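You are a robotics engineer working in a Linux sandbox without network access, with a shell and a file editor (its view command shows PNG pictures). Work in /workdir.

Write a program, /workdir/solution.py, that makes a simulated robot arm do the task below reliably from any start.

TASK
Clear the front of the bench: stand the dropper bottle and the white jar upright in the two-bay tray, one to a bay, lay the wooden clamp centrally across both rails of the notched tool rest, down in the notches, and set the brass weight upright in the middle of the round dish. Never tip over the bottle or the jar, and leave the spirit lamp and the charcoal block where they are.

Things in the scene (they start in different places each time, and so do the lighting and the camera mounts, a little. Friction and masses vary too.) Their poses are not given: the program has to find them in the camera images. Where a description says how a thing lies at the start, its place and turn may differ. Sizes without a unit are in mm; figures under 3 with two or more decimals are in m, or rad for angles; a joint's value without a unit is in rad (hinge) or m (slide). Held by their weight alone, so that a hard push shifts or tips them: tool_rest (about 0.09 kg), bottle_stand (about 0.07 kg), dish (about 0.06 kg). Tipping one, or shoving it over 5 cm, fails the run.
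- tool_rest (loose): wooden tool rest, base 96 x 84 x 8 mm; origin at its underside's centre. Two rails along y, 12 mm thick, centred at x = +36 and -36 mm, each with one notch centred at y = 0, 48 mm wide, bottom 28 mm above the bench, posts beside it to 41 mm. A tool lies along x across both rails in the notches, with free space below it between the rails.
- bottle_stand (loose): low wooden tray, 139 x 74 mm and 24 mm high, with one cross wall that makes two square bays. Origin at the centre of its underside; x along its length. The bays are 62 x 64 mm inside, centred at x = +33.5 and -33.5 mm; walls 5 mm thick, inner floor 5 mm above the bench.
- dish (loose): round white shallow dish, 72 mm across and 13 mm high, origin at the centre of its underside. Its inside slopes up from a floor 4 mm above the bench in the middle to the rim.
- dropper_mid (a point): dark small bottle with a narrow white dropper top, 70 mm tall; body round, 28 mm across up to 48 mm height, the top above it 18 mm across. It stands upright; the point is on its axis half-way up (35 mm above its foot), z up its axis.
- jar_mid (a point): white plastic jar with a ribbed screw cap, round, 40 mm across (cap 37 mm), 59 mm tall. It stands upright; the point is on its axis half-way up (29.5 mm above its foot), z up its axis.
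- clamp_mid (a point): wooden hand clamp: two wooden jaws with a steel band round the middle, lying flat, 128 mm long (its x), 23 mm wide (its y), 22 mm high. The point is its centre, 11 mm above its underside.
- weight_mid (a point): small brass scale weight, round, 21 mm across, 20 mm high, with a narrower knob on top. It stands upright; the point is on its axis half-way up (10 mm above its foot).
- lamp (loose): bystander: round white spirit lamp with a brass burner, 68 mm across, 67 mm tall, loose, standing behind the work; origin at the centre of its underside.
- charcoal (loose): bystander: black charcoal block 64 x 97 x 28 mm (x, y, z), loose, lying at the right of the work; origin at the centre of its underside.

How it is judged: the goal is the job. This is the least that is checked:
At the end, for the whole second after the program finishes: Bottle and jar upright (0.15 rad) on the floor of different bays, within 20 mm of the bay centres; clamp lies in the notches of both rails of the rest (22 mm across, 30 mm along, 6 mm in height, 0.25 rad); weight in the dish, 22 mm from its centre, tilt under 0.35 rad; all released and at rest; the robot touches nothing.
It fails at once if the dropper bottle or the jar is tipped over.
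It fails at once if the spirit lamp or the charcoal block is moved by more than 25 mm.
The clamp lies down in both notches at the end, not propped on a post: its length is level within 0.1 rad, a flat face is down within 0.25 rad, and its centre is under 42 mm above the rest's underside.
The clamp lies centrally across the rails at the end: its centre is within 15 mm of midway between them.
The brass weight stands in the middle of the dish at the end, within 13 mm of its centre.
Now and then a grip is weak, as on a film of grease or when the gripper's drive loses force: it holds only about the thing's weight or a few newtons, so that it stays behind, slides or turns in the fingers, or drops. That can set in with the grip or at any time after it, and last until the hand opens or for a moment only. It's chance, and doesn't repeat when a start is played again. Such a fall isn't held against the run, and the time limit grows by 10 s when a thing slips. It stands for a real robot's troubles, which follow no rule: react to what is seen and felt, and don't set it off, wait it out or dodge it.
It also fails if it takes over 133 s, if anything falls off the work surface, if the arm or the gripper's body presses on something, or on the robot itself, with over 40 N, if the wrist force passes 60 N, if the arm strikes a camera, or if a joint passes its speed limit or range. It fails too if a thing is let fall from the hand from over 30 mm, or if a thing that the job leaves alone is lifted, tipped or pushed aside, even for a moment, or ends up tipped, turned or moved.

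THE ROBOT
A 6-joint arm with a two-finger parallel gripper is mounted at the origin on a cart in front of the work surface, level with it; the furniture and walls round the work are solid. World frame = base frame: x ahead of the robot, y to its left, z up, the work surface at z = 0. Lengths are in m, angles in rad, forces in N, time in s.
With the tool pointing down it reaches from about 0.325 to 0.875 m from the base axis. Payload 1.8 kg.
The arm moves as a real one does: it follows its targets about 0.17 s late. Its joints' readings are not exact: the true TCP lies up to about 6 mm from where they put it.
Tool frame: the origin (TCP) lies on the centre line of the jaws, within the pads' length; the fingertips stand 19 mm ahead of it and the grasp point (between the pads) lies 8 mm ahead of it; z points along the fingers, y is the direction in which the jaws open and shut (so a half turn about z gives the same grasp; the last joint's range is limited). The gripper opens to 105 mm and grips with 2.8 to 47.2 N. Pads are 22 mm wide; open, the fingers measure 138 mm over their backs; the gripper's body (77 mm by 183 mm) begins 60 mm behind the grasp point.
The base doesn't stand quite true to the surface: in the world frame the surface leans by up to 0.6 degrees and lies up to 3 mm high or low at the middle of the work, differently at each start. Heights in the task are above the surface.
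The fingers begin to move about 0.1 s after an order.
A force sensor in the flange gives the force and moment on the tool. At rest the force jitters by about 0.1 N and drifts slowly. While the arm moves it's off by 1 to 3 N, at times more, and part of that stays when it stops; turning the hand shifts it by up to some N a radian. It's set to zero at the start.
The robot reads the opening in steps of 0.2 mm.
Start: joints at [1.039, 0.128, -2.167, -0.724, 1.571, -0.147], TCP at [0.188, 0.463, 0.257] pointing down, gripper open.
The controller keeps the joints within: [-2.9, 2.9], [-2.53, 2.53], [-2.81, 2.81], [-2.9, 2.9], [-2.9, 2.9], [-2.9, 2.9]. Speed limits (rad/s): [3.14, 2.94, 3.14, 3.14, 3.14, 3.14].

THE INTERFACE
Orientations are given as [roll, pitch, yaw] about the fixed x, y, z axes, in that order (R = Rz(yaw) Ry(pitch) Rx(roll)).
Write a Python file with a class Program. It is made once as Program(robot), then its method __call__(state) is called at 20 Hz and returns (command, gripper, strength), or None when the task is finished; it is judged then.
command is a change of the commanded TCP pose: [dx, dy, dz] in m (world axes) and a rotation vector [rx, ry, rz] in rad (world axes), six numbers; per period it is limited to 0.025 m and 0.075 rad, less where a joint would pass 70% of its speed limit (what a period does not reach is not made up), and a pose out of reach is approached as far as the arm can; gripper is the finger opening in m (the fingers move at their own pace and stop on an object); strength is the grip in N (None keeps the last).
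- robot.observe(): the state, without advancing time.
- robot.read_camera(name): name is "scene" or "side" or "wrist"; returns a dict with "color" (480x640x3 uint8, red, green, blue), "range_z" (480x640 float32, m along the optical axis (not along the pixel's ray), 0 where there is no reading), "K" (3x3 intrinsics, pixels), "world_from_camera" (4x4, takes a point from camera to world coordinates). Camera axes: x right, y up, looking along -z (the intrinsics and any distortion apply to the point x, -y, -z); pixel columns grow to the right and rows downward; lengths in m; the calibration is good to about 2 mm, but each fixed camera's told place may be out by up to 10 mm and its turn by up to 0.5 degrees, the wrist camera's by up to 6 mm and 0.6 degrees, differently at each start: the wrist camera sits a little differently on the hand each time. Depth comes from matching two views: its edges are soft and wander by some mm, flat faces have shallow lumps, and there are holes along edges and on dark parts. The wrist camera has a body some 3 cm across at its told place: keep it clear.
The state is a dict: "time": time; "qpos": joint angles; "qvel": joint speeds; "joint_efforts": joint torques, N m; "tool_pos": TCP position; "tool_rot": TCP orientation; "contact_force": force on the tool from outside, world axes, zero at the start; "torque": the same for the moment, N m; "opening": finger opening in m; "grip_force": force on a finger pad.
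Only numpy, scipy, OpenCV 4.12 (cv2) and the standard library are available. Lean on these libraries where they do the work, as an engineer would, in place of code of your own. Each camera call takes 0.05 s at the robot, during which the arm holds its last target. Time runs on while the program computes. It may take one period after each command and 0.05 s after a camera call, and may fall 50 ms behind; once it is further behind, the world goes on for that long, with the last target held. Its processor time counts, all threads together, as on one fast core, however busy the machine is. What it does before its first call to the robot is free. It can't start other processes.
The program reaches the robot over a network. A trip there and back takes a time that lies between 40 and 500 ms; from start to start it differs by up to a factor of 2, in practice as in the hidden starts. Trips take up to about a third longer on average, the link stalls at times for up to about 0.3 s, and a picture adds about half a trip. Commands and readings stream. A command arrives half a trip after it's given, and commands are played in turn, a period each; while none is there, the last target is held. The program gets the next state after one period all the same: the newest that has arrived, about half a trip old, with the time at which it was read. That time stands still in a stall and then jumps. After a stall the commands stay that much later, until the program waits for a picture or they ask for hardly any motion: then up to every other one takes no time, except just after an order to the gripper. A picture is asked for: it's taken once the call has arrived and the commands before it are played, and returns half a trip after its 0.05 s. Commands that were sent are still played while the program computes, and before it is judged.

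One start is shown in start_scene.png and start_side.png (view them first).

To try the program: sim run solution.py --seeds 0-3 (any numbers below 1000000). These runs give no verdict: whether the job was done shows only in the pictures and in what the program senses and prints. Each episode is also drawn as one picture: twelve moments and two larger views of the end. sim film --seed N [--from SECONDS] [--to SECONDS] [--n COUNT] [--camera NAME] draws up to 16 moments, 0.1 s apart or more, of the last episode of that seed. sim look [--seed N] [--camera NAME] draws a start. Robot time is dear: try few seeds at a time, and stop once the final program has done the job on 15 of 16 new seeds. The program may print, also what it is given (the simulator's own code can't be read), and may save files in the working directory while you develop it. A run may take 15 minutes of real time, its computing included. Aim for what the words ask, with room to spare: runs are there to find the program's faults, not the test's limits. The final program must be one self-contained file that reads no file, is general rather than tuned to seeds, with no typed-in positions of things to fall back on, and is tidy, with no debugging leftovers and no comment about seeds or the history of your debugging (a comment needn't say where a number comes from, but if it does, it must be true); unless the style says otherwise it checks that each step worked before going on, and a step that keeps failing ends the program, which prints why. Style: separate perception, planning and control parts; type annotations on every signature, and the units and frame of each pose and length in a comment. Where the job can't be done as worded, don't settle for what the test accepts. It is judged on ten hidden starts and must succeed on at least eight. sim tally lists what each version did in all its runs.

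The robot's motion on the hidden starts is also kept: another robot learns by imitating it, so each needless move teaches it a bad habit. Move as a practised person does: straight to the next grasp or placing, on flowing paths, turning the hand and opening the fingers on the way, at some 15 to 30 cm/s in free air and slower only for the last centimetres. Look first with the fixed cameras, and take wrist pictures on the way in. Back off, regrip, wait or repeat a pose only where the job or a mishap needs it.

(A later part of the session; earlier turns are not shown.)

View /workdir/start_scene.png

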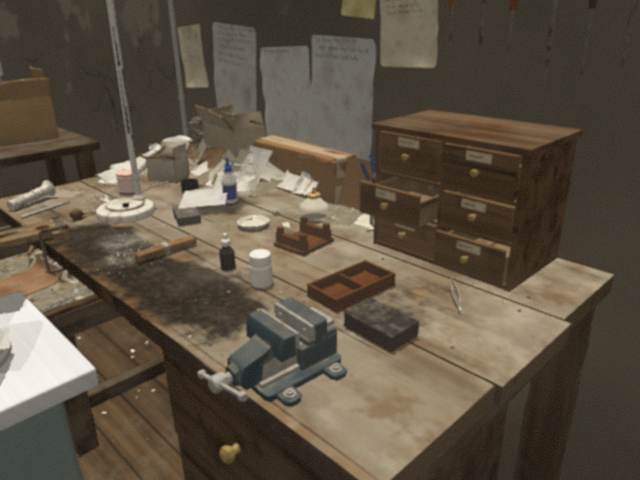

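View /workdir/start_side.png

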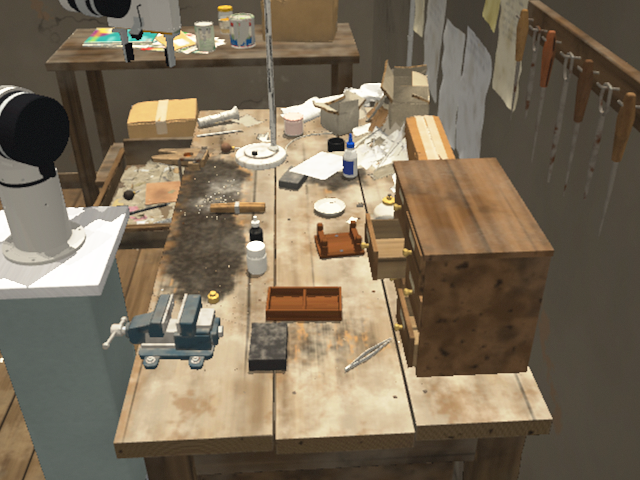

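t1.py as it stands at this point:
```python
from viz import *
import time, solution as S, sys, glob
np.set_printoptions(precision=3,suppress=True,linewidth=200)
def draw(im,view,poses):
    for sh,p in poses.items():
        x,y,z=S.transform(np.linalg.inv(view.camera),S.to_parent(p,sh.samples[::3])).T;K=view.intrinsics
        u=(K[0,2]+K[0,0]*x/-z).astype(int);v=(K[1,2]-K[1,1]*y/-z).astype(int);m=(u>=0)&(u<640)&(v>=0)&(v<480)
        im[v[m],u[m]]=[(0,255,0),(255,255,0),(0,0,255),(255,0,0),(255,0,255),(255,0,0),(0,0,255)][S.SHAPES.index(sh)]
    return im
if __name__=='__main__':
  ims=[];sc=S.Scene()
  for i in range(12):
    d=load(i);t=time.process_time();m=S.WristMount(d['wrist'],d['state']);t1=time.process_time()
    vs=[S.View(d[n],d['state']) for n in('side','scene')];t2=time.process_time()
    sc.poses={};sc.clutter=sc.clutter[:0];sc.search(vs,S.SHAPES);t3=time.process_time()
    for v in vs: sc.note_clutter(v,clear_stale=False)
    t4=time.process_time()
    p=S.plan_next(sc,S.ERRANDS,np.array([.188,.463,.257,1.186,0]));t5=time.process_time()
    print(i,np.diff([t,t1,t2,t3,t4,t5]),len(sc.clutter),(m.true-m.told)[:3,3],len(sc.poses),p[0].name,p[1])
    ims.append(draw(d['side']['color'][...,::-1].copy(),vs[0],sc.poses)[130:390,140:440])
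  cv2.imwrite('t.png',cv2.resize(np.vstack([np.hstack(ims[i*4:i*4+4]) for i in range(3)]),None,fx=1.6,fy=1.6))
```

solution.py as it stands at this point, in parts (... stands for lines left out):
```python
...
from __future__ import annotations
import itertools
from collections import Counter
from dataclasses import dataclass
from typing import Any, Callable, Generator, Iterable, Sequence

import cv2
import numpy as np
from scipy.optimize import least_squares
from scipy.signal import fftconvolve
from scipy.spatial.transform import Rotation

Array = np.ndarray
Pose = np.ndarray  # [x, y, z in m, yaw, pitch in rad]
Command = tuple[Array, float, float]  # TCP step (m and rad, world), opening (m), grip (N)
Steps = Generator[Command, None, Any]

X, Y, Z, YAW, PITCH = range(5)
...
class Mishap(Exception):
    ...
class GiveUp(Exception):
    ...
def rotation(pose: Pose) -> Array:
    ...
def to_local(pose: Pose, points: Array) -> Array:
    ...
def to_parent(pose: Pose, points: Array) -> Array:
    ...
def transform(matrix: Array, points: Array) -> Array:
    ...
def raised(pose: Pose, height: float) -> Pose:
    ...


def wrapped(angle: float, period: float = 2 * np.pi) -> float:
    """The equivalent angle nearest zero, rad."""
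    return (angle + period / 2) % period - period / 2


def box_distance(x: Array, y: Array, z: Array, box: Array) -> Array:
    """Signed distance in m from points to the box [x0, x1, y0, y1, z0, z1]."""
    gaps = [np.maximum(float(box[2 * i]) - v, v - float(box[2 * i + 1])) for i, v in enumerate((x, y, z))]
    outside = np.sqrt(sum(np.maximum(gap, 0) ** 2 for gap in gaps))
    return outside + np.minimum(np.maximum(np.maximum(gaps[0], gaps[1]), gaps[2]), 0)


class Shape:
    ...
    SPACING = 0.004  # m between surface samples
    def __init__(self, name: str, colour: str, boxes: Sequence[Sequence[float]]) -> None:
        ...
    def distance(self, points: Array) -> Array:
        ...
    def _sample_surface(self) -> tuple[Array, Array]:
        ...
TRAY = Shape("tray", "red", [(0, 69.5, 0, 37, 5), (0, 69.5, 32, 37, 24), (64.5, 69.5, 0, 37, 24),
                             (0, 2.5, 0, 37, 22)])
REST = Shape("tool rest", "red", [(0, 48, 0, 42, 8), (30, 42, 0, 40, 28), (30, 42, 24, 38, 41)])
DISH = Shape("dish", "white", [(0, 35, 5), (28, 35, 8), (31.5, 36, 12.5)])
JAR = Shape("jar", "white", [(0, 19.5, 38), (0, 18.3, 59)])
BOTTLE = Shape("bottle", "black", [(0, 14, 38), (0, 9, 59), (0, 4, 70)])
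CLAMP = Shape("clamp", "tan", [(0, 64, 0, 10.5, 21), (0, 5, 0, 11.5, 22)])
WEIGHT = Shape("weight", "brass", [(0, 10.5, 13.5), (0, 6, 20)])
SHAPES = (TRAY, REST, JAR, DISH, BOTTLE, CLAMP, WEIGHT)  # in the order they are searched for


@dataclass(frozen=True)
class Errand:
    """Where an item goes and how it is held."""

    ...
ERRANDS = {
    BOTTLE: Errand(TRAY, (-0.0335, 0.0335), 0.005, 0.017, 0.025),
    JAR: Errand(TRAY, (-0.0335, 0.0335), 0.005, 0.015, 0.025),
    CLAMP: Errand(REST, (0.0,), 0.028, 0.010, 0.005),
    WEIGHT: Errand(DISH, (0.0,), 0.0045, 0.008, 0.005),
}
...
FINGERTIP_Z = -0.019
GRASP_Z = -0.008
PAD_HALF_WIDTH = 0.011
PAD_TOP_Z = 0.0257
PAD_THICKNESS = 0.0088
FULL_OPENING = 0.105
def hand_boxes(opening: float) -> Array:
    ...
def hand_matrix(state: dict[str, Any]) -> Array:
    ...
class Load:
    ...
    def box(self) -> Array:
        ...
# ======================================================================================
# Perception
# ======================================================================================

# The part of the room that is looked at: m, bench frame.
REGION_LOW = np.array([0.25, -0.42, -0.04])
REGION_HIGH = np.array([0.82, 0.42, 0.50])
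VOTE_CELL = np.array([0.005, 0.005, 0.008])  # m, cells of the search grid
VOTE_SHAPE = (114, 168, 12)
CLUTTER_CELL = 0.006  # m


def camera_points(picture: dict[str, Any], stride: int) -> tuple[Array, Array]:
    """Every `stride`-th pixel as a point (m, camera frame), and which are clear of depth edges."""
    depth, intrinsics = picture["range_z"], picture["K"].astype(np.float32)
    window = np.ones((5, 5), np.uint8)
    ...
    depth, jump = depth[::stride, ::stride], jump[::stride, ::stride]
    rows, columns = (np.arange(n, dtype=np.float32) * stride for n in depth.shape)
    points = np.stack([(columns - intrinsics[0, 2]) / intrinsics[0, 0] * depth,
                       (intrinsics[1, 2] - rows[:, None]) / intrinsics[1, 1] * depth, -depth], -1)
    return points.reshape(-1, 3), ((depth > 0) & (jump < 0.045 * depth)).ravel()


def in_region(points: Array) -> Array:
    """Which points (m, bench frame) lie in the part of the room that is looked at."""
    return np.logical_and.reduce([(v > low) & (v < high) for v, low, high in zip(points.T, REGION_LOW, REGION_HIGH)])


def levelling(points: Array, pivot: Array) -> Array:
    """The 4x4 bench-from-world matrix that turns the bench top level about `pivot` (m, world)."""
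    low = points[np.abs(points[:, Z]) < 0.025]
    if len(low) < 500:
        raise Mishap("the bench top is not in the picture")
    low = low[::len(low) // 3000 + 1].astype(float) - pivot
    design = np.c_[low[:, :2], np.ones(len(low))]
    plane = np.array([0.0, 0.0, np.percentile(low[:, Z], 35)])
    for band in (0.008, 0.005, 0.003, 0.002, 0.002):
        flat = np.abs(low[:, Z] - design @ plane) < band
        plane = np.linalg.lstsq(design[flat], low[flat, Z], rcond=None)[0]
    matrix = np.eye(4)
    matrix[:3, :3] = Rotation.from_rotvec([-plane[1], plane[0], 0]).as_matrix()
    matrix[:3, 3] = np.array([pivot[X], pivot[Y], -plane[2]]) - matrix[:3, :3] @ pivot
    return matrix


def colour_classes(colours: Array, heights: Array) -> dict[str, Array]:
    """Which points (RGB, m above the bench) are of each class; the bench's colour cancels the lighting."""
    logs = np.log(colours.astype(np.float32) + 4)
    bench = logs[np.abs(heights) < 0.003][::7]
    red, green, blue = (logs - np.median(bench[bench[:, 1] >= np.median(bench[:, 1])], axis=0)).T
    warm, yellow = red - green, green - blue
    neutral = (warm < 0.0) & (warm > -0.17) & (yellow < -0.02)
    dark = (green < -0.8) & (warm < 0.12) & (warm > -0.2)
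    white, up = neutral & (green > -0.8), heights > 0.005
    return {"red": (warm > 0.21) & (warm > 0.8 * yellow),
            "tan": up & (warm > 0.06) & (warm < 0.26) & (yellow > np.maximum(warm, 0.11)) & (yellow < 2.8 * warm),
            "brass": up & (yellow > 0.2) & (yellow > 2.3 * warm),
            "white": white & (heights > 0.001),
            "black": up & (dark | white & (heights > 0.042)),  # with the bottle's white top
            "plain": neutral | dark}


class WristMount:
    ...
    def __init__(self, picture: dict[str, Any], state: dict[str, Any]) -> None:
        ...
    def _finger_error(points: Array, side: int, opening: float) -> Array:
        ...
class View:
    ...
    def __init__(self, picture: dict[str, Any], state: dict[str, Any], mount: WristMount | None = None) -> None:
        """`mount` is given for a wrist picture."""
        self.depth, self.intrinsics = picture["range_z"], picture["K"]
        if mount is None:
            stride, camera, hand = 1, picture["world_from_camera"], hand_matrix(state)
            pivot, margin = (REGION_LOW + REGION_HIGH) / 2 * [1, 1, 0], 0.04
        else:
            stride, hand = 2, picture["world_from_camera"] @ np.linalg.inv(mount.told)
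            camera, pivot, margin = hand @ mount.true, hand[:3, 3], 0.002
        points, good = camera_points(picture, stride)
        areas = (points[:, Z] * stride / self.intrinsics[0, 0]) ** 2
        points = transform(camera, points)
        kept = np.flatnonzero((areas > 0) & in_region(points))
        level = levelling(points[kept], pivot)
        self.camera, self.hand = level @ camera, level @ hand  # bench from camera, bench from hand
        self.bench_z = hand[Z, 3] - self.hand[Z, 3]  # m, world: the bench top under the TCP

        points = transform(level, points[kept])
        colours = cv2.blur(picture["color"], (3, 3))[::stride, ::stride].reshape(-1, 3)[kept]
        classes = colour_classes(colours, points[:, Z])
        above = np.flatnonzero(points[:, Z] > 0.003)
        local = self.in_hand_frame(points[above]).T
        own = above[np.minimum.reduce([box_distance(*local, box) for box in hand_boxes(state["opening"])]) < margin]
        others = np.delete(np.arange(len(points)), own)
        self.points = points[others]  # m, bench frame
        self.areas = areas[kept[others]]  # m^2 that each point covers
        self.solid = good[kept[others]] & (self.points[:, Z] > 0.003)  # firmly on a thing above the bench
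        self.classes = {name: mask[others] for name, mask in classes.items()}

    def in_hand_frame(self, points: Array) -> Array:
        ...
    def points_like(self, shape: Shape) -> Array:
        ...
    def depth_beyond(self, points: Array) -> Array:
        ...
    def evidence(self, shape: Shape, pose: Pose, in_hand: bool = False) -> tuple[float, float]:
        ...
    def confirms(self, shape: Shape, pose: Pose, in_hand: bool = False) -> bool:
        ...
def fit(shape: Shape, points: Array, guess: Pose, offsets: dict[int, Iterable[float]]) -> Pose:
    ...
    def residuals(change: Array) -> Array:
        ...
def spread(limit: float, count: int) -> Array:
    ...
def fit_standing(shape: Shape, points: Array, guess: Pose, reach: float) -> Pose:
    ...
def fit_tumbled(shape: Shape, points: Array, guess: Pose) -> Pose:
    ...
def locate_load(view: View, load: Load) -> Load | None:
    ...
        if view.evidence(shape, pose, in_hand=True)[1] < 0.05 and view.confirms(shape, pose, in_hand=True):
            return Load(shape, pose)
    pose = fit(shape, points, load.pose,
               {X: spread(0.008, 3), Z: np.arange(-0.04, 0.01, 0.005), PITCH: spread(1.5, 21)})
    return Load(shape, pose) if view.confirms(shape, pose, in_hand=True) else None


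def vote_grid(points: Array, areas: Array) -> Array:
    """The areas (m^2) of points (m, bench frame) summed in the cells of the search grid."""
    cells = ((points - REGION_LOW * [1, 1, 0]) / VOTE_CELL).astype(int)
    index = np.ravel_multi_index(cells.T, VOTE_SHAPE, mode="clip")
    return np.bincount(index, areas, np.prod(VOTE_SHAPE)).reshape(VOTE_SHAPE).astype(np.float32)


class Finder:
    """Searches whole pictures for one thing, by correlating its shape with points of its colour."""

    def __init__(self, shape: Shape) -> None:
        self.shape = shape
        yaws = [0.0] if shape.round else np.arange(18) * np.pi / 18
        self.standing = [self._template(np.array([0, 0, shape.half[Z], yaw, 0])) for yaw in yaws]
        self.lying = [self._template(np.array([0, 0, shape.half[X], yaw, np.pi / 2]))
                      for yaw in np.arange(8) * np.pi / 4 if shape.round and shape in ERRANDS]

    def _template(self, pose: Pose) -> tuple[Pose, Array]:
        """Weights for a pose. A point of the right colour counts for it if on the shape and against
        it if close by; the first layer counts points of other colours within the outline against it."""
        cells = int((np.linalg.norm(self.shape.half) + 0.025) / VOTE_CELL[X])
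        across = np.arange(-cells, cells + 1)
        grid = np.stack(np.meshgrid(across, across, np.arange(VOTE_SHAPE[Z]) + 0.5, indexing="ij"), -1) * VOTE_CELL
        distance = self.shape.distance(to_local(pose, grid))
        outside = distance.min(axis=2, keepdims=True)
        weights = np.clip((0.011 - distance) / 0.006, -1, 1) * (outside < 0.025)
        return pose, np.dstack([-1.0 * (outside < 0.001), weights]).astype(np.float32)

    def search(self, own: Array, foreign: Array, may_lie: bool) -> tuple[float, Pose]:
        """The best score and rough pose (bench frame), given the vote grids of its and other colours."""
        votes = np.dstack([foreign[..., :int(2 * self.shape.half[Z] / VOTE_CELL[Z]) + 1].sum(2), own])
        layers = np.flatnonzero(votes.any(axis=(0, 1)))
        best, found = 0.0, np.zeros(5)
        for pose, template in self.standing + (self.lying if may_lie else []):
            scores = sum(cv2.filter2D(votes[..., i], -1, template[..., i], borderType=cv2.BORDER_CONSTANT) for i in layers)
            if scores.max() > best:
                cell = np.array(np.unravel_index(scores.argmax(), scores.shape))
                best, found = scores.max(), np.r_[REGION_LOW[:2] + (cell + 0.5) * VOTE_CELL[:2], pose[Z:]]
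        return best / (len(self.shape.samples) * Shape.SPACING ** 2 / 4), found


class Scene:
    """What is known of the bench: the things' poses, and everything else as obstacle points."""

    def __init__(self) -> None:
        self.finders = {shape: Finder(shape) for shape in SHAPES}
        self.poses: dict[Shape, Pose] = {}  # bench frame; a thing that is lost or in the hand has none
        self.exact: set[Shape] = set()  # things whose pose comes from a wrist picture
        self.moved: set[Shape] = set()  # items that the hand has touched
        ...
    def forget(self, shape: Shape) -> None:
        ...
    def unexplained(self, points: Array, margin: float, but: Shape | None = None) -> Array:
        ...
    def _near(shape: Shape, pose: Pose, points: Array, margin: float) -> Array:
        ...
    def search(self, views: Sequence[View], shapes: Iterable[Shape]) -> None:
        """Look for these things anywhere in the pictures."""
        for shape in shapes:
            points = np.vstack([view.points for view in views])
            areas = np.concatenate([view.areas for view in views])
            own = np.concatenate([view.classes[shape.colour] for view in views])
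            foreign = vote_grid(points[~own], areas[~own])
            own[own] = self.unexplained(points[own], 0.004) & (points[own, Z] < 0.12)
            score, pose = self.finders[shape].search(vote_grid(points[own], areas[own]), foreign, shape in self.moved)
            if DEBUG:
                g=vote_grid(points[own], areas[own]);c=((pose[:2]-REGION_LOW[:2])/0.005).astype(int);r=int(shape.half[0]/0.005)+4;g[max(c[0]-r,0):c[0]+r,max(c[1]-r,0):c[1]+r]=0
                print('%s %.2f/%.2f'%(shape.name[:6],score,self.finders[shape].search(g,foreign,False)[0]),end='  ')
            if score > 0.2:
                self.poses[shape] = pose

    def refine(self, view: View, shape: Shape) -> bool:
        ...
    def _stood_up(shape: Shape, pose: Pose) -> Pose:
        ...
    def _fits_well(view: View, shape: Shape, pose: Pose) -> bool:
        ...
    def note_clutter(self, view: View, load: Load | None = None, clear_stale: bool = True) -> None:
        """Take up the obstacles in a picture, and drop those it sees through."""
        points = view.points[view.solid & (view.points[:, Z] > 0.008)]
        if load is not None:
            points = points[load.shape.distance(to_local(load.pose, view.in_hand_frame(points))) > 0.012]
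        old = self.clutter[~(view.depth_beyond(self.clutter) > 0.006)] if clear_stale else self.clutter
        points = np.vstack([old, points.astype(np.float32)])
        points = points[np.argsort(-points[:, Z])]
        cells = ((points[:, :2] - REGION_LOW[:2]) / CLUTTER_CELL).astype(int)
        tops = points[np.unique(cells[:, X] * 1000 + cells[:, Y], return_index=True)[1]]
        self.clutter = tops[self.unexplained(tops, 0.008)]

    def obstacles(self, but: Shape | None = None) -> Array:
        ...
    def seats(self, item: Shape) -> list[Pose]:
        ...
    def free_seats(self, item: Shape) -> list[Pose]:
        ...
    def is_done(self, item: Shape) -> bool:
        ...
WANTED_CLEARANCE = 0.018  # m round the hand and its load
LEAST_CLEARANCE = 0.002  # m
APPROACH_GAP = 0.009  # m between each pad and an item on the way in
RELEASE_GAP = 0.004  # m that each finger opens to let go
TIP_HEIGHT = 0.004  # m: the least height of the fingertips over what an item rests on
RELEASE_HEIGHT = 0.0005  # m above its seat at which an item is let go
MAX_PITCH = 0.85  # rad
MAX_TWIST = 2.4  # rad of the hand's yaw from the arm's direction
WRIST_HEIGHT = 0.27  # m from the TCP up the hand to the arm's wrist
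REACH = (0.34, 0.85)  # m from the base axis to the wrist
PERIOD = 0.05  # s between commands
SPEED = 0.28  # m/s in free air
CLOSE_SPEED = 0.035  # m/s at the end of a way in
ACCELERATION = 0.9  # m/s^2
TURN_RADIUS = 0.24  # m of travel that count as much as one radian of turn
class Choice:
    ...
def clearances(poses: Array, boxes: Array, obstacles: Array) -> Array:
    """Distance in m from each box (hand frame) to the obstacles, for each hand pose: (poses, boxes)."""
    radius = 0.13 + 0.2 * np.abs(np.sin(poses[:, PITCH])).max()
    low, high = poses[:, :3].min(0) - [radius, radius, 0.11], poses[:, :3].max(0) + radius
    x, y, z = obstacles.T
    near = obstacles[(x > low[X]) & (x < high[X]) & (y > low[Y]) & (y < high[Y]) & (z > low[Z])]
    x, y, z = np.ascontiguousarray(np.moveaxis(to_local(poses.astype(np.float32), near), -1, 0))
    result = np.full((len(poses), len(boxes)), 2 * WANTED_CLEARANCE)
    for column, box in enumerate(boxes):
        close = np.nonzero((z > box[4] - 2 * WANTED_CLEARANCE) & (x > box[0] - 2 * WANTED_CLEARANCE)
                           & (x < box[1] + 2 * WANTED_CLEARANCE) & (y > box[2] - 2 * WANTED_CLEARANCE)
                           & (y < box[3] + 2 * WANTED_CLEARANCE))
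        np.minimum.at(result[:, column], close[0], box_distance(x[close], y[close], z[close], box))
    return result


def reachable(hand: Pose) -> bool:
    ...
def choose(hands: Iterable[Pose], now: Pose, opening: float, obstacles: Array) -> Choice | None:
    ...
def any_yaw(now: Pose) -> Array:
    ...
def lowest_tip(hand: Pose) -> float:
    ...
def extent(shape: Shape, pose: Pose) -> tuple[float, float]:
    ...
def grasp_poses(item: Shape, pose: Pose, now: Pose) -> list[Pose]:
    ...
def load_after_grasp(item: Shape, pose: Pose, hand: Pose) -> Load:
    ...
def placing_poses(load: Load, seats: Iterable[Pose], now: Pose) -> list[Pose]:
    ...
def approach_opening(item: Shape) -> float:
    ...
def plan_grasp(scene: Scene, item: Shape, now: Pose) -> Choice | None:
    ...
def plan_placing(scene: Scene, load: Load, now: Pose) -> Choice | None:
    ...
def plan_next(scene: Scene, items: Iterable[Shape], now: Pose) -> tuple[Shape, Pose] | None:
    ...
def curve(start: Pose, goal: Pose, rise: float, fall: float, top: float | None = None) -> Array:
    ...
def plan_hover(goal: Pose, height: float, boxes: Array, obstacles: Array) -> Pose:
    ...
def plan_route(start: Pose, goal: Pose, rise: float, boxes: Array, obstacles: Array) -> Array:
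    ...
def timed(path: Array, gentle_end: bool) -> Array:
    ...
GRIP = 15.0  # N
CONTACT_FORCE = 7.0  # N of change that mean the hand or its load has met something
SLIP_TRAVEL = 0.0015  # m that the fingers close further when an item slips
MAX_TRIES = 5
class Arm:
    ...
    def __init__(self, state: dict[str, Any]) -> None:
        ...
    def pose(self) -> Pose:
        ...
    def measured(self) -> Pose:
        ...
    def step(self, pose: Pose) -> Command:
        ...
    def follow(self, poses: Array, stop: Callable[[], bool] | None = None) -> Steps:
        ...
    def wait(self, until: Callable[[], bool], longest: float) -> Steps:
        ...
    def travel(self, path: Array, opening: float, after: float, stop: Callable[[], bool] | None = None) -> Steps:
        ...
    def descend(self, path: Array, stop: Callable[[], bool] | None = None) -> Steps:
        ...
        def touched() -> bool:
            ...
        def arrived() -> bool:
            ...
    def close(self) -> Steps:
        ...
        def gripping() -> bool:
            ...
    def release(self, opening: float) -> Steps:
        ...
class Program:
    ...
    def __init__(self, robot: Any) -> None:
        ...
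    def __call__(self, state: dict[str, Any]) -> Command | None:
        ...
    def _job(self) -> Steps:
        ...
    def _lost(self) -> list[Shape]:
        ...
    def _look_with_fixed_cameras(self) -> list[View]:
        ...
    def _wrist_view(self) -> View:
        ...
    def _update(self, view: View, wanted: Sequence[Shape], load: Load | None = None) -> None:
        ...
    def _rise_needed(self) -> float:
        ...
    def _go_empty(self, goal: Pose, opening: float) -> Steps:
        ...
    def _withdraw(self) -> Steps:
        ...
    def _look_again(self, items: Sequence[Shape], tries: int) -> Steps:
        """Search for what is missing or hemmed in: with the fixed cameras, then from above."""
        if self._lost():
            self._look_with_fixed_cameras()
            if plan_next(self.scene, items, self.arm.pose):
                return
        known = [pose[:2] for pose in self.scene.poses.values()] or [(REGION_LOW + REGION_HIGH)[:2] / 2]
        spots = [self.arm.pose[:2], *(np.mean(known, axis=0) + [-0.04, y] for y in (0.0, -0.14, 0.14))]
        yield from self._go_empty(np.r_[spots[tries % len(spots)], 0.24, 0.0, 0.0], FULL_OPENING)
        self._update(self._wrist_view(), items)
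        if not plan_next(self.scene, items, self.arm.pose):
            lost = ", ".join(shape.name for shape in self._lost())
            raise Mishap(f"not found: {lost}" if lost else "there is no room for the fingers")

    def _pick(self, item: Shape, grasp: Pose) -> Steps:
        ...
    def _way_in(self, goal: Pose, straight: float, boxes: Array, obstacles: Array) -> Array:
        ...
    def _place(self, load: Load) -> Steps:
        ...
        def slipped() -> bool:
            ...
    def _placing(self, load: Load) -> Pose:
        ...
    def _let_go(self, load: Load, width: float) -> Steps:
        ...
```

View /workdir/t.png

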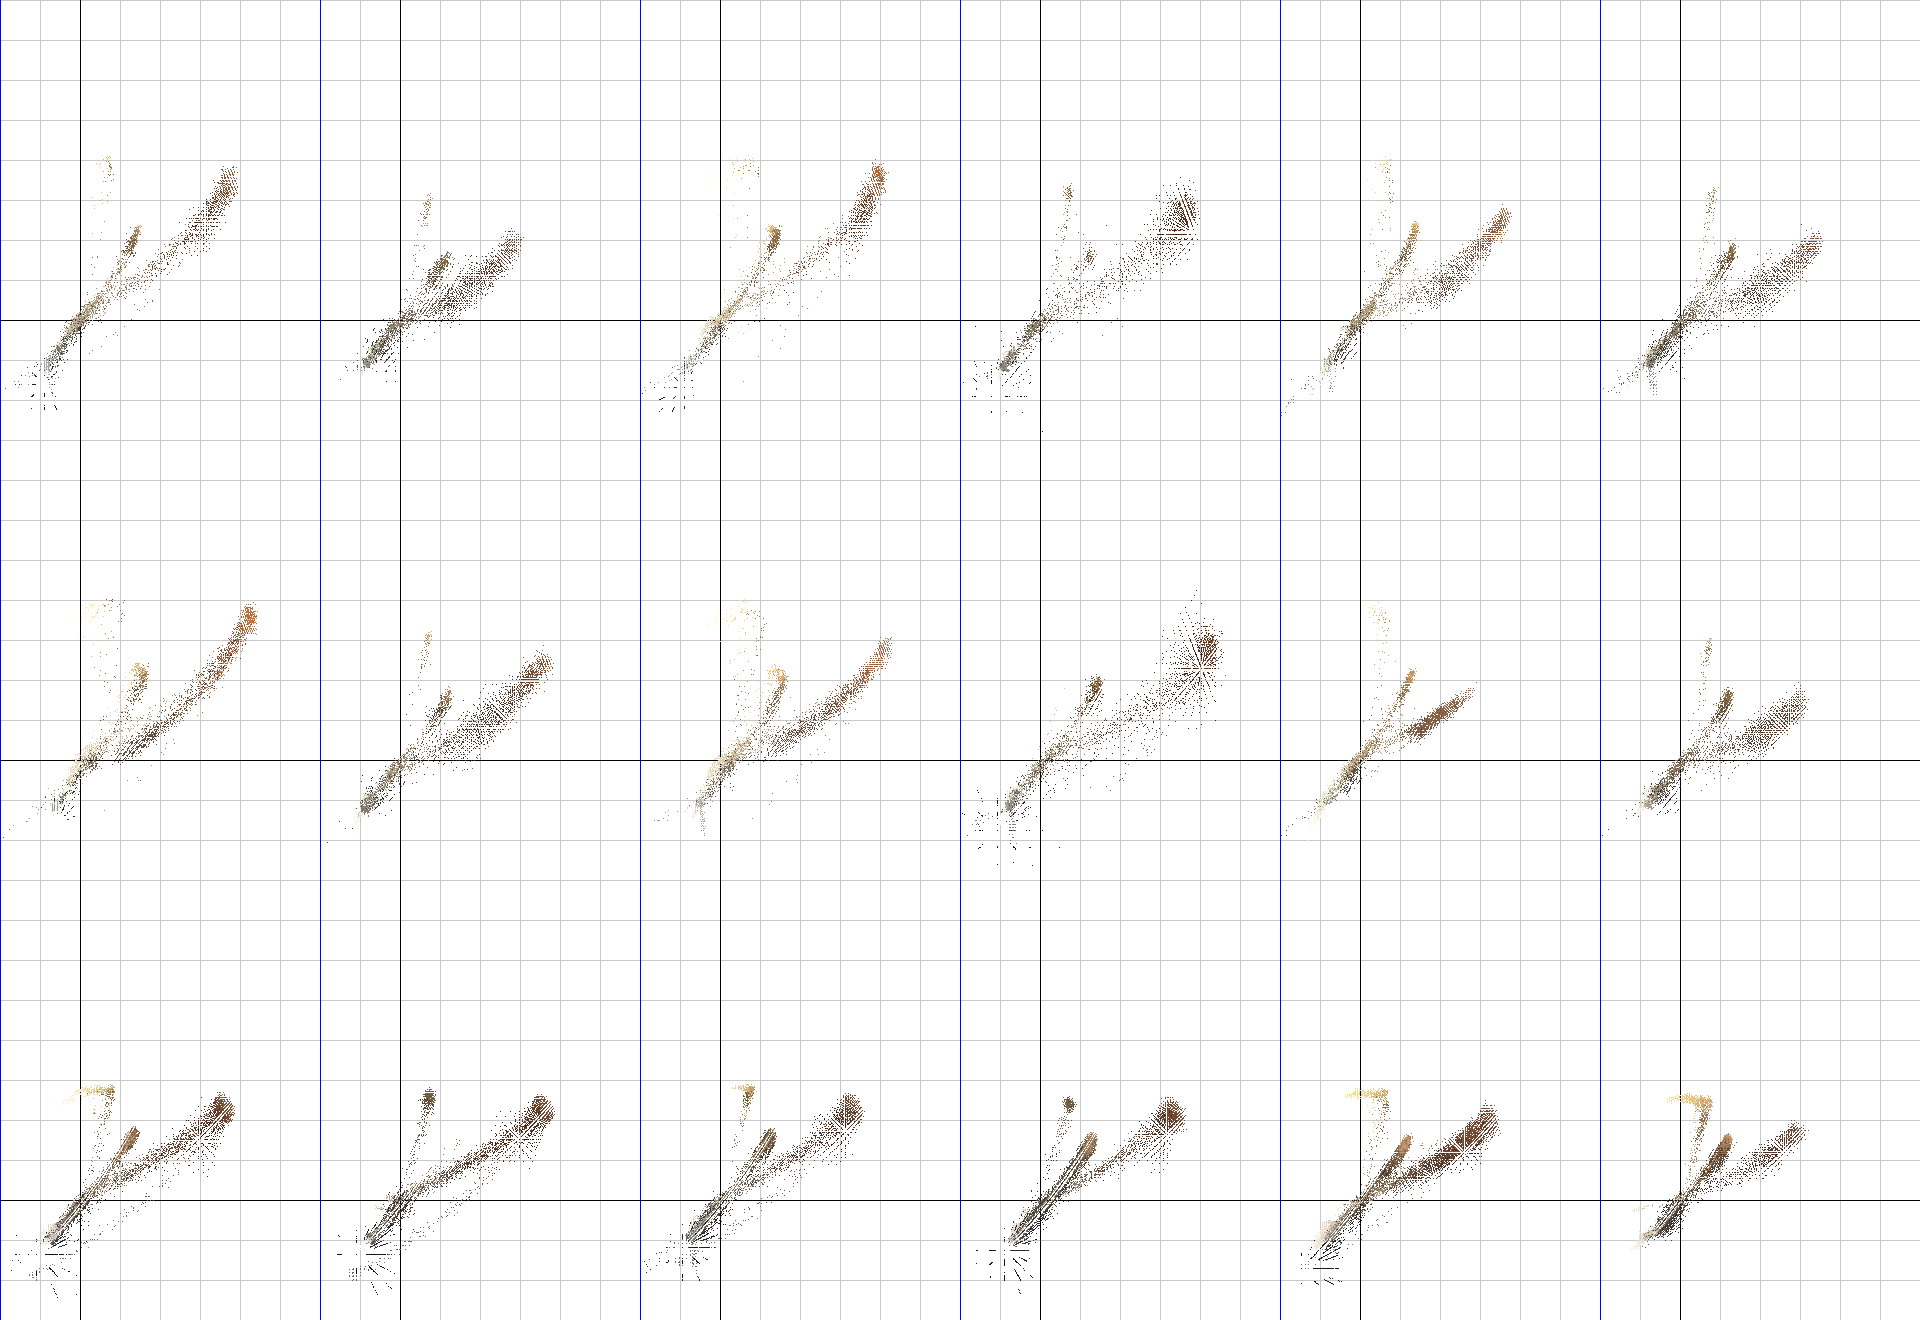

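```bash
cd /workdir; cat > ed.py <<'E'
s=open('solution.py').read()
def rep(a,b):
    global s
    assert s.count(a)==1,(s.count(a),a)
    s=s.replace(a,b)
def between(a,b,new):
    global s
    i=s.index(a);j=s.index(b,i);s=s[:i]+new+s[j:]
def save(): open('solution.py','w').write(s)
E
cat > p2.py <<'E'
from ed import *
between('    return {"red"','            "white"','''    return {"red": (warm > 0.08) & (yellow < 1.05 * warm) & (heights > 0.001),
            "tan": up & (yellow > 0.07) & (yellow > 1.05 * warm) & (yellow < 2.6 * warm),
            "brass": up & (yellow > 0.13) & (yellow > 2.6 * warm),
''')
between("VOTE_CELL =","CLUTTER_CELL",'''# The part of that in which things are searched for, and the cells of the search grid: m, bench frame.
WORK_LOW = np.array([0.29, -0.38, 0.0])
WORK_HIGH = np.array([0.73, 0.27, 0.12])
VOTE_CELL = np.array([0.005, 0.005, 0.008])
VOTE_SHAPE = (108, 150, 12)  # cells: the work area with a border, so that correlation does not wrap round
''')
between("def vote_grid","class Scene",'''def vote_grid(points: Array, areas: Array) -> Array:
    """The areas (m^2) of points (m, bench frame) summed in the cells of the search grid."""
    inside = within(points, WORK_LOW - [0, 0, 0.01], WORK_HIGH)
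    cells = ((points[inside] - WORK_LOW) / VOTE_CELL).astype(int)
    index = np.ravel_multi_index(cells.T, VOTE_SHAPE, mode="clip")
    return np.bincount(index, areas[inside], np.prod(VOTE_SHAPE)).reshape(VOTE_SHAPE).astype(np.float32)


class Finder:
    """Searches whole pictures for one thing, by correlating its shape with points of its colour."""

    def __init__(self, shape: Shape) -> None:
        self.shape = shape
        yaws = [0.0] if shape.round else np.arange(24) * np.pi / 24
        standing = [[0, 0, shape.half[Z], yaw, 0] for yaw in yaws]
        lying = [[0, 0, shape.half[X], yaw, np.pi / 2] for yaw in np.arange(8) * np.pi / 4]
        self.poses = np.array(standing + (lying if shape.round and shape in ERRANDS else []))  # bench frame
        self.spectra = np.stack([np.conj(fft.rfft2(self._template(pose), axes=(0, 1))) for pose in self.poses])

    def _template(self, pose: Pose) -> Array:
        """Weights for a pose. A point of the right colour counts for it if on the shape and against
        it if close by; the first layer counts points of other colours within the outline against it."""
        axes = [fft.fftfreq(count, 1 / count) for count in VOTE_SHAPE[:2]] + [np.arange(VOTE_SHAPE[Z]) + 0.5]
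        distance = self.shape.distance(to_local(pose, np.stack(np.meshgrid(*axes, indexing="ij"), -1) * VOTE_CELL))
        outside = distance.min(axis=2, keepdims=True)
        weights = np.clip((0.011 - distance) / 0.006, -1, 1) * (outside < 0.025)
        return np.dstack([-0.7 * (outside < 0.001), weights]).astype(np.float32)

    def search(self, own: Array, foreign: Array, may_lie: bool) -> tuple[float, Pose]:
        """The best score, about 1 for a full view, and the rough pose (bench frame) that has it.

        `own` and `foreign` are the vote grids of the thing's colour and of all others.
        """
        votes = np.dstack([foreign[..., :int(2 * self.shape.half[Z] / VOTE_CELL[Z]) + 1].sum(2), own])
        products = np.einsum("pijk,ijk->pij", self.spectra, fft.rfft2(votes, axes=(0, 1)))
        scores = fft.irfft2(products, VOTE_SHAPE[:2])
        if not may_lie:
            scores[self.poses[:, PITCH] != 0] = 0
        index, *cell = np.unravel_index(scores.argmax(), scores.shape)
        pose = np.r_[WORK_LOW[:2] + (np.array(cell) + 0.5) * VOTE_CELL[:2], self.poses[index, Z:]]
        return float(scores.max() / (len(self.shape.samples) * Shape.SPACING ** 2 / 4)), pose


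''')
rep("from scipy.signal import fftconvolve\n","")
rep("from scipy.optimize","from scipy import fft\nfrom scipy.optimize")
between("def in_region","def levelling","")
rep("def box_distance",'''def within(points: Array, low: Array, high: Array) -> Array:
    """Which points lie between two corners; m, any one frame."""
    return np.logical_and.reduce([(v > lo) & (v < hi) for v, lo, hi in zip(points.T, low, high)])


def box_distance''')
rep("in_region(points))","within(points, REGION_LOW, REGION_HIGH))")
rep(" & (points[own, Z] < 0.12)","")
rep("pose[:2]-REGION_LOW[:2]","pose[:2]-WORK_LOW[:2]")
between("    x, y, z = obstacles.T","    x, y, z = np.ascont","    near = obstacles[within(obstacles, low, high + [0, 0, 1])]\n")
rep("(REGION_LOW + REGION_HIGH) / 2 * [1, 1, 0]","(WORK_LOW + WORK_HIGH) / 2 * [1, 1, 0]")
rep("(REGION_LOW + REGION_HIGH)[:2]","(WORK_LOW + WORK_HIGH)[:2]")
save()
E
python3 p2.py; OMP_NUM_THREADS=1 OPENBLAS_NUM_THREADS=1 python3 t1.py | cut -c1-175
```

View /workdir/t.png

```text
tray 1.07/0.64  tool r 1.25/0.04  jar 1.27/0.99  dish 1.22/0.06  bottle 1.39/0.25  clamp 1.02/0.00  weight 0.64/0.00  0 [0.006 0.033 0.1   0.008 0.008] 4037 [ 0.005  0.004 -0.
tray 1.46/0.64  tool r 1.19/0.00  jar 1.41/0.92  dish 1.43/0.14  bottle 1.38/0.20  clamp 0.80/0.00  weight 0.91/0.00  1 [0.005 0.032 0.097 0.008 0.008] 3758 [ 0.004 -0.003 -0.
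tray 1.11/0.59  tool r 1.32/0.02  jar 1.71/0.72  dish 1.49/0.30  bottle 1.08/0.05  clamp 0.73/0.00  weight 0.88/0.00  2 [0.005 0.031 0.1   0.007 0.009] 3945 [ 0.006  0.002 -0.
tray 1.42/0.58  tool r 1.23/0.01  jar 1.75/0.66  dish 1.17/0.73  bottle 1.38/0.14  clamp 0.99/0.00  weight 0.60/0.00  3 [0.004 0.033 0.102 0.008 0.009] 3965 [ 0.001  0.002 -0.
tray 1.14/0.63  tool r 1.33/0.06  jar 1.80/1.13  dish 1.03/0.02  bottle 1.05/0.18  clamp 1.13/0.00  weight 0.77/0.00  4 [0.005 0.032 0.101 0.008 0.008] 3901 [-0.003  0.003  0.
tray 1.06/0.56  tool r 1.26/0.04  jar 1.69/0.71  dish 1.55/0.09  bottle 1.42/0.91  clamp 0.69/0.00  weight 0.97/0.00  5 [0.004 0.033 0.102 0.008 0.008] 4024 [0.001 0.002 0.003
tray 0.86/0.27  tool r 0.73/0.01  jar 1.79/0.76  dish 1.27/0.25  bottle 1.25/0.17  clamp 1.04/0.00  weight 1.02/0.00  6 [0.004 0.032 0.103 0.008 0.008] 3929 [ 0.002  0.003 -0.
tray 1.13/0.69  tool r 1.35/0.05  jar 1.87/0.82  dish 1.29/0.15  bottle 1.30/0.49  clamp 0.82/0.00  weight 0.96/0.00  7 [0.004 0.032 0.098 0.007 0.009] 3726 [ 0.002 -0.    -0.
tray 1.14/0.68  tool r 1.29/0.04  jar 1.87/0.80  dish 1.21/0.14  bottle 0.76/0.30  clamp 0.90/0.00  weight 0.68/0.00  8 [0.004 0.033 0.101 0.008 0.009] 3954 [ 0.001  0.004 -0.
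tray 1.24/0.59  tool r 1.19/0.05  jar 1.77/0.82  dish 1.19/0.17  bottle 1.03/0.22  clamp 0.74/0.00  weight 0.56/0.00  9 [0.005 0.033 0.099 0.008 0.008] 3801 [ 0.003 -0.001 -0.
tray 1.06/0.63  tool r 1.26/0.04  jar 1.96/1.18  dish 1.14/0.37  bottle 0.84/0.03  clamp 0.72/0.00  weight 0.63/0.00  10 [0.006 0.032 0.103 0.008 0.009] 4020 [ 0.005 -0.002  0
tray 1.47/0.54  tool r 1.25/0.00  jar 1.51/0.85  dish 0.93/0.11  bottle 0.82/0.07  clamp 1.33/0.00  weight 0.99/0.00  11 [0.004 0.033 0.101 0.008 0.009] 4015 [0.006 0.003 0.00
```

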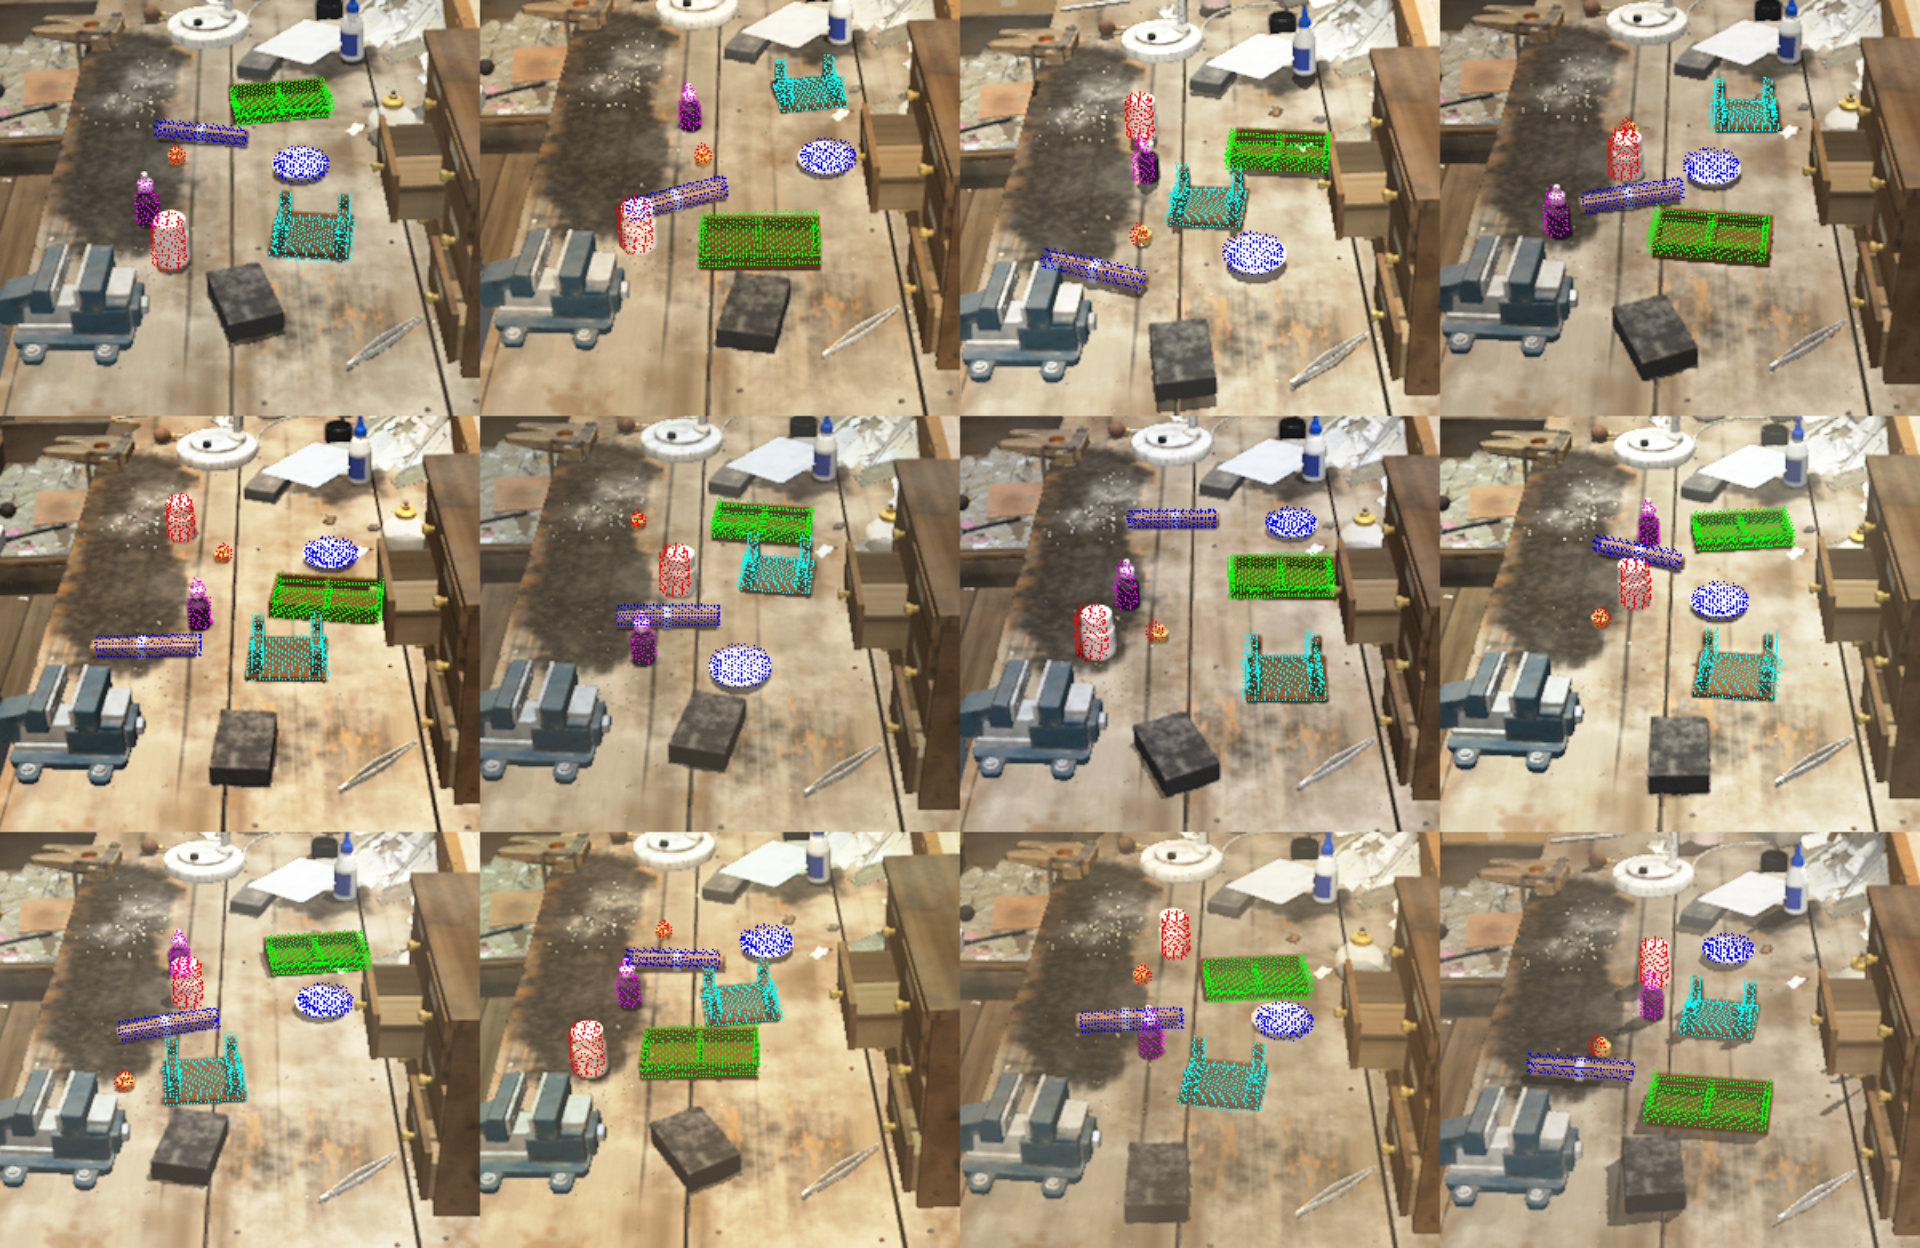

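```bash
cd /workdir; cat > p3.py <<'E'
from ed import *
rep("print('%s %.2f/%.2f'%(shape.name[:6],score,self.finders[shape].search(g,foreign,False)[0]),end='  ')","q=self.finders[shape].search(g,foreign,False);print('%s %.2f/%.2f'%(shape.name[:6],score,q[0]),q[1][:2].round(2) if q[0]>0.4 else '',end=' ')")
rep("pose[:2]-WORK_LOW[:2]","pose[:2]-REGION_LOW[:2]")
between("# The part of that in","CLUTTER_CELL",'''# The part of that in which things are searched for: m, bench frame.
WORK_LOW = np.array([0.30, -0.36, -1.0])
WORK_HIGH = np.array([0.72, 0.26, 1.0])
VOTE_CELL = np.array([0.005, 0.005, 0.008])  # m: the search grid, from the region's corner and the bench top
VOTE_SHAPE = (120, 180, 12)  # cells
''')
between("    inside = within(points, WORK_LOW","class Finder",'''    cells = ((points - REGION_LOW * [1, 1, 0]) / VOTE_CELL).astype(int)
    low = cells[:, Z] < VOTE_SHAPE[Z]
    index = np.ravel_multi_index(cells[low].T, VOTE_SHAPE, mode="clip")
    return np.bincount(index, areas[low], np.prod(VOTE_SHAPE)).reshape(VOTE_SHAPE).astype(np.float32)


''')
rep("WORK_LOW = np.array([0.30, -0.36, -1.0])","WORK_LOW = np.array([0.30, -0.36])")
rep("WORK_HIGH = np.array([0.72, 0.26, 1.0])","WORK_HIGH = np.array([0.72, 0.26])")
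rep("(WORK_LOW + WORK_HIGH) / 2 * [1, 1, 0]","np.r_[(WORK_LOW + WORK_HIGH) / 2, 0]")
rep("(WORK_LOW + WORK_HIGH)[:2]","(WORK_LOW + WORK_HIGH)")
rep("        scores = fft.irfft2(products, VOTE_SHAPE[:2])\n",'''        first, last = ((np.array([WORK_LOW, WORK_HIGH]) - REGION_LOW[:2]) / VOTE_CELL[:2]).astype(int)
        scores = fft.irfft2(products, VOTE_SHAPE[:2])[:, first[X]:last[X], first[Y]:last[Y]]
''')
rep("np.r_[WORK_LOW[:2] + (np.array(cell) + 0.5)","np.r_[REGION_LOW[:2] + (first + cell + 0.5)")
rep("SHAPES = (TRAY, REST,","SHAPES = (REST, TRAY,")
save()
E
python3 p3.py; OMP_NUM_THREADS=1 OPENBLAS_NUM_THREADS=1 python3 t1.py | cut -c1-195
```

```text
tool r 1.25/0.91 [0.54 0.12] tray 1.07/-0.03  jar 1.27/0.93 [0.71 0.01] dish 1.22/-0.03  bottle 1.39/0.00  clamp 1.02/0.00  weight 0.64/0.00  0 [0.006 0.029 0.121 0.008 0.009] 4039 [ 0.005  0.004
tool r 1.19/1.19 [ 0.58 -0.25] tray 1.45/-0.02  jar 1.41/0.86 [0.54 0.23] dish 1.43/0.16  bottle 1.38/0.00  clamp 0.78/0.00  weight 0.89/0.00  1 [0.005 0.032 0.124 0.009 0.008] 3758 [ 0.004 -0.00
tool r 1.31/0.92 [0.61 0.04] tray 1.11/-0.02  jar 1.71/0.56 [ 0.59 -0.21] dish 1.49/0.27  bottle 1.08/0.02  clamp 0.73/0.00  weight 0.88/0.00  2 [0.004 0.032 0.127 0.007 0.009] 3945 [ 0.006  0.00
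tool r 1.23/1.15 [ 0.58 -0.21] tray 1.42/-0.01  jar 1.75/0.54 [0.54 0.24] dish 1.17/0.70 [0.38 0.25] bottle 1.38/0.02  clamp 0.99/0.00  weight 0.60/0.00  3 [0.004 0.032 0.132 0.008 0.009] 3965 [ 
tool r 1.33/0.97 [ 0.6  -0.07] tray 1.14/0.00  jar 1.80/1.14 [0.71 0.05] dish 1.03/-0.00  bottle 1.05/0.15  clamp 1.13/0.00  weight 0.75/0.00  4 [0.004 0.028 0.133 0.008 0.008] 3901 [-0.003  0.00
tool r 1.26/0.93 [0.6 0.1] tray 1.06/-0.01  jar 1.69/0.71 [0.53 0.22] dish 1.55/0.08  bottle 1.42/0.18  clamp 0.68/0.00  weight 0.97/0.00  5 [0.004 0.028 0.13  0.008 0.008] 4024 [0.001 0.002 0.00
tool r 0.95/0.67 [ 0.64 -0.03] tray 0.86/-0.02  jar 1.79/0.66 [0.54 0.24] dish 1.27/0.37  bottle 1.25/0.05  clamp 1.02/0.00  weight 1.02/0.00  6 [0.004 0.032 0.13  0.008 0.008] 3929 [ 0.002  0.00
tool r 1.35/0.96 [0.57 0.1 ] tray 1.14/-0.02  jar 1.87/0.69 [0.53 0.24] dish 1.29/0.15  bottle 1.30/0.00  clamp 0.81/0.00  weight 0.96/0.00  7 [0.005 0.029 0.124 0.008 0.009] 3726 [ 0.002 -0.    
tool r 1.28/0.94 [0.6  0.08] tray 1.14/-0.02  jar 1.87/0.68 [0.53 0.24] dish 1.21/0.09  bottle 0.76/0.00  clamp 0.90/0.00  weight 0.68/0.00  8 [0.005 0.033 0.126 0.008 0.009] 3954 [ 0.001  0.004 
tool r 1.18/1.07 [ 0.53 -0.2 ] tray 1.24/-0.02  jar 1.77/0.80 [0.54 0.22] dish 1.19/0.05  bottle 1.03/0.00  clamp 0.73/0.00  weight 0.56/0.00  9 [0.004 0.033 0.126 0.008 0.008] 3802 [ 0.003 -0.00
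tool r 1.26/0.96 [0.55 0.02] tray 1.06/-0.03  jar 1.96/1.17 [0.71 0.04] dish 1.14/0.37  bottle 0.84/0.03  clamp 0.72/-0.00  weight 0.63/0.00  10 [0.005 0.033 0.128 0.008 0.009] 4020 [ 0.005 -0.00
tool r 1.25/1.14 [ 0.56 -0.25] tray 1.47/-0.02  jar 1.51/0.85 [0.53 0.23] dish 0.93/0.11  bottle 0.82/0.01  clamp 1.33/0.00  weight 0.99/0.00  11 [0.004 0.035 0.134 0.009 0.009] 4015 [0.006 0.003
```

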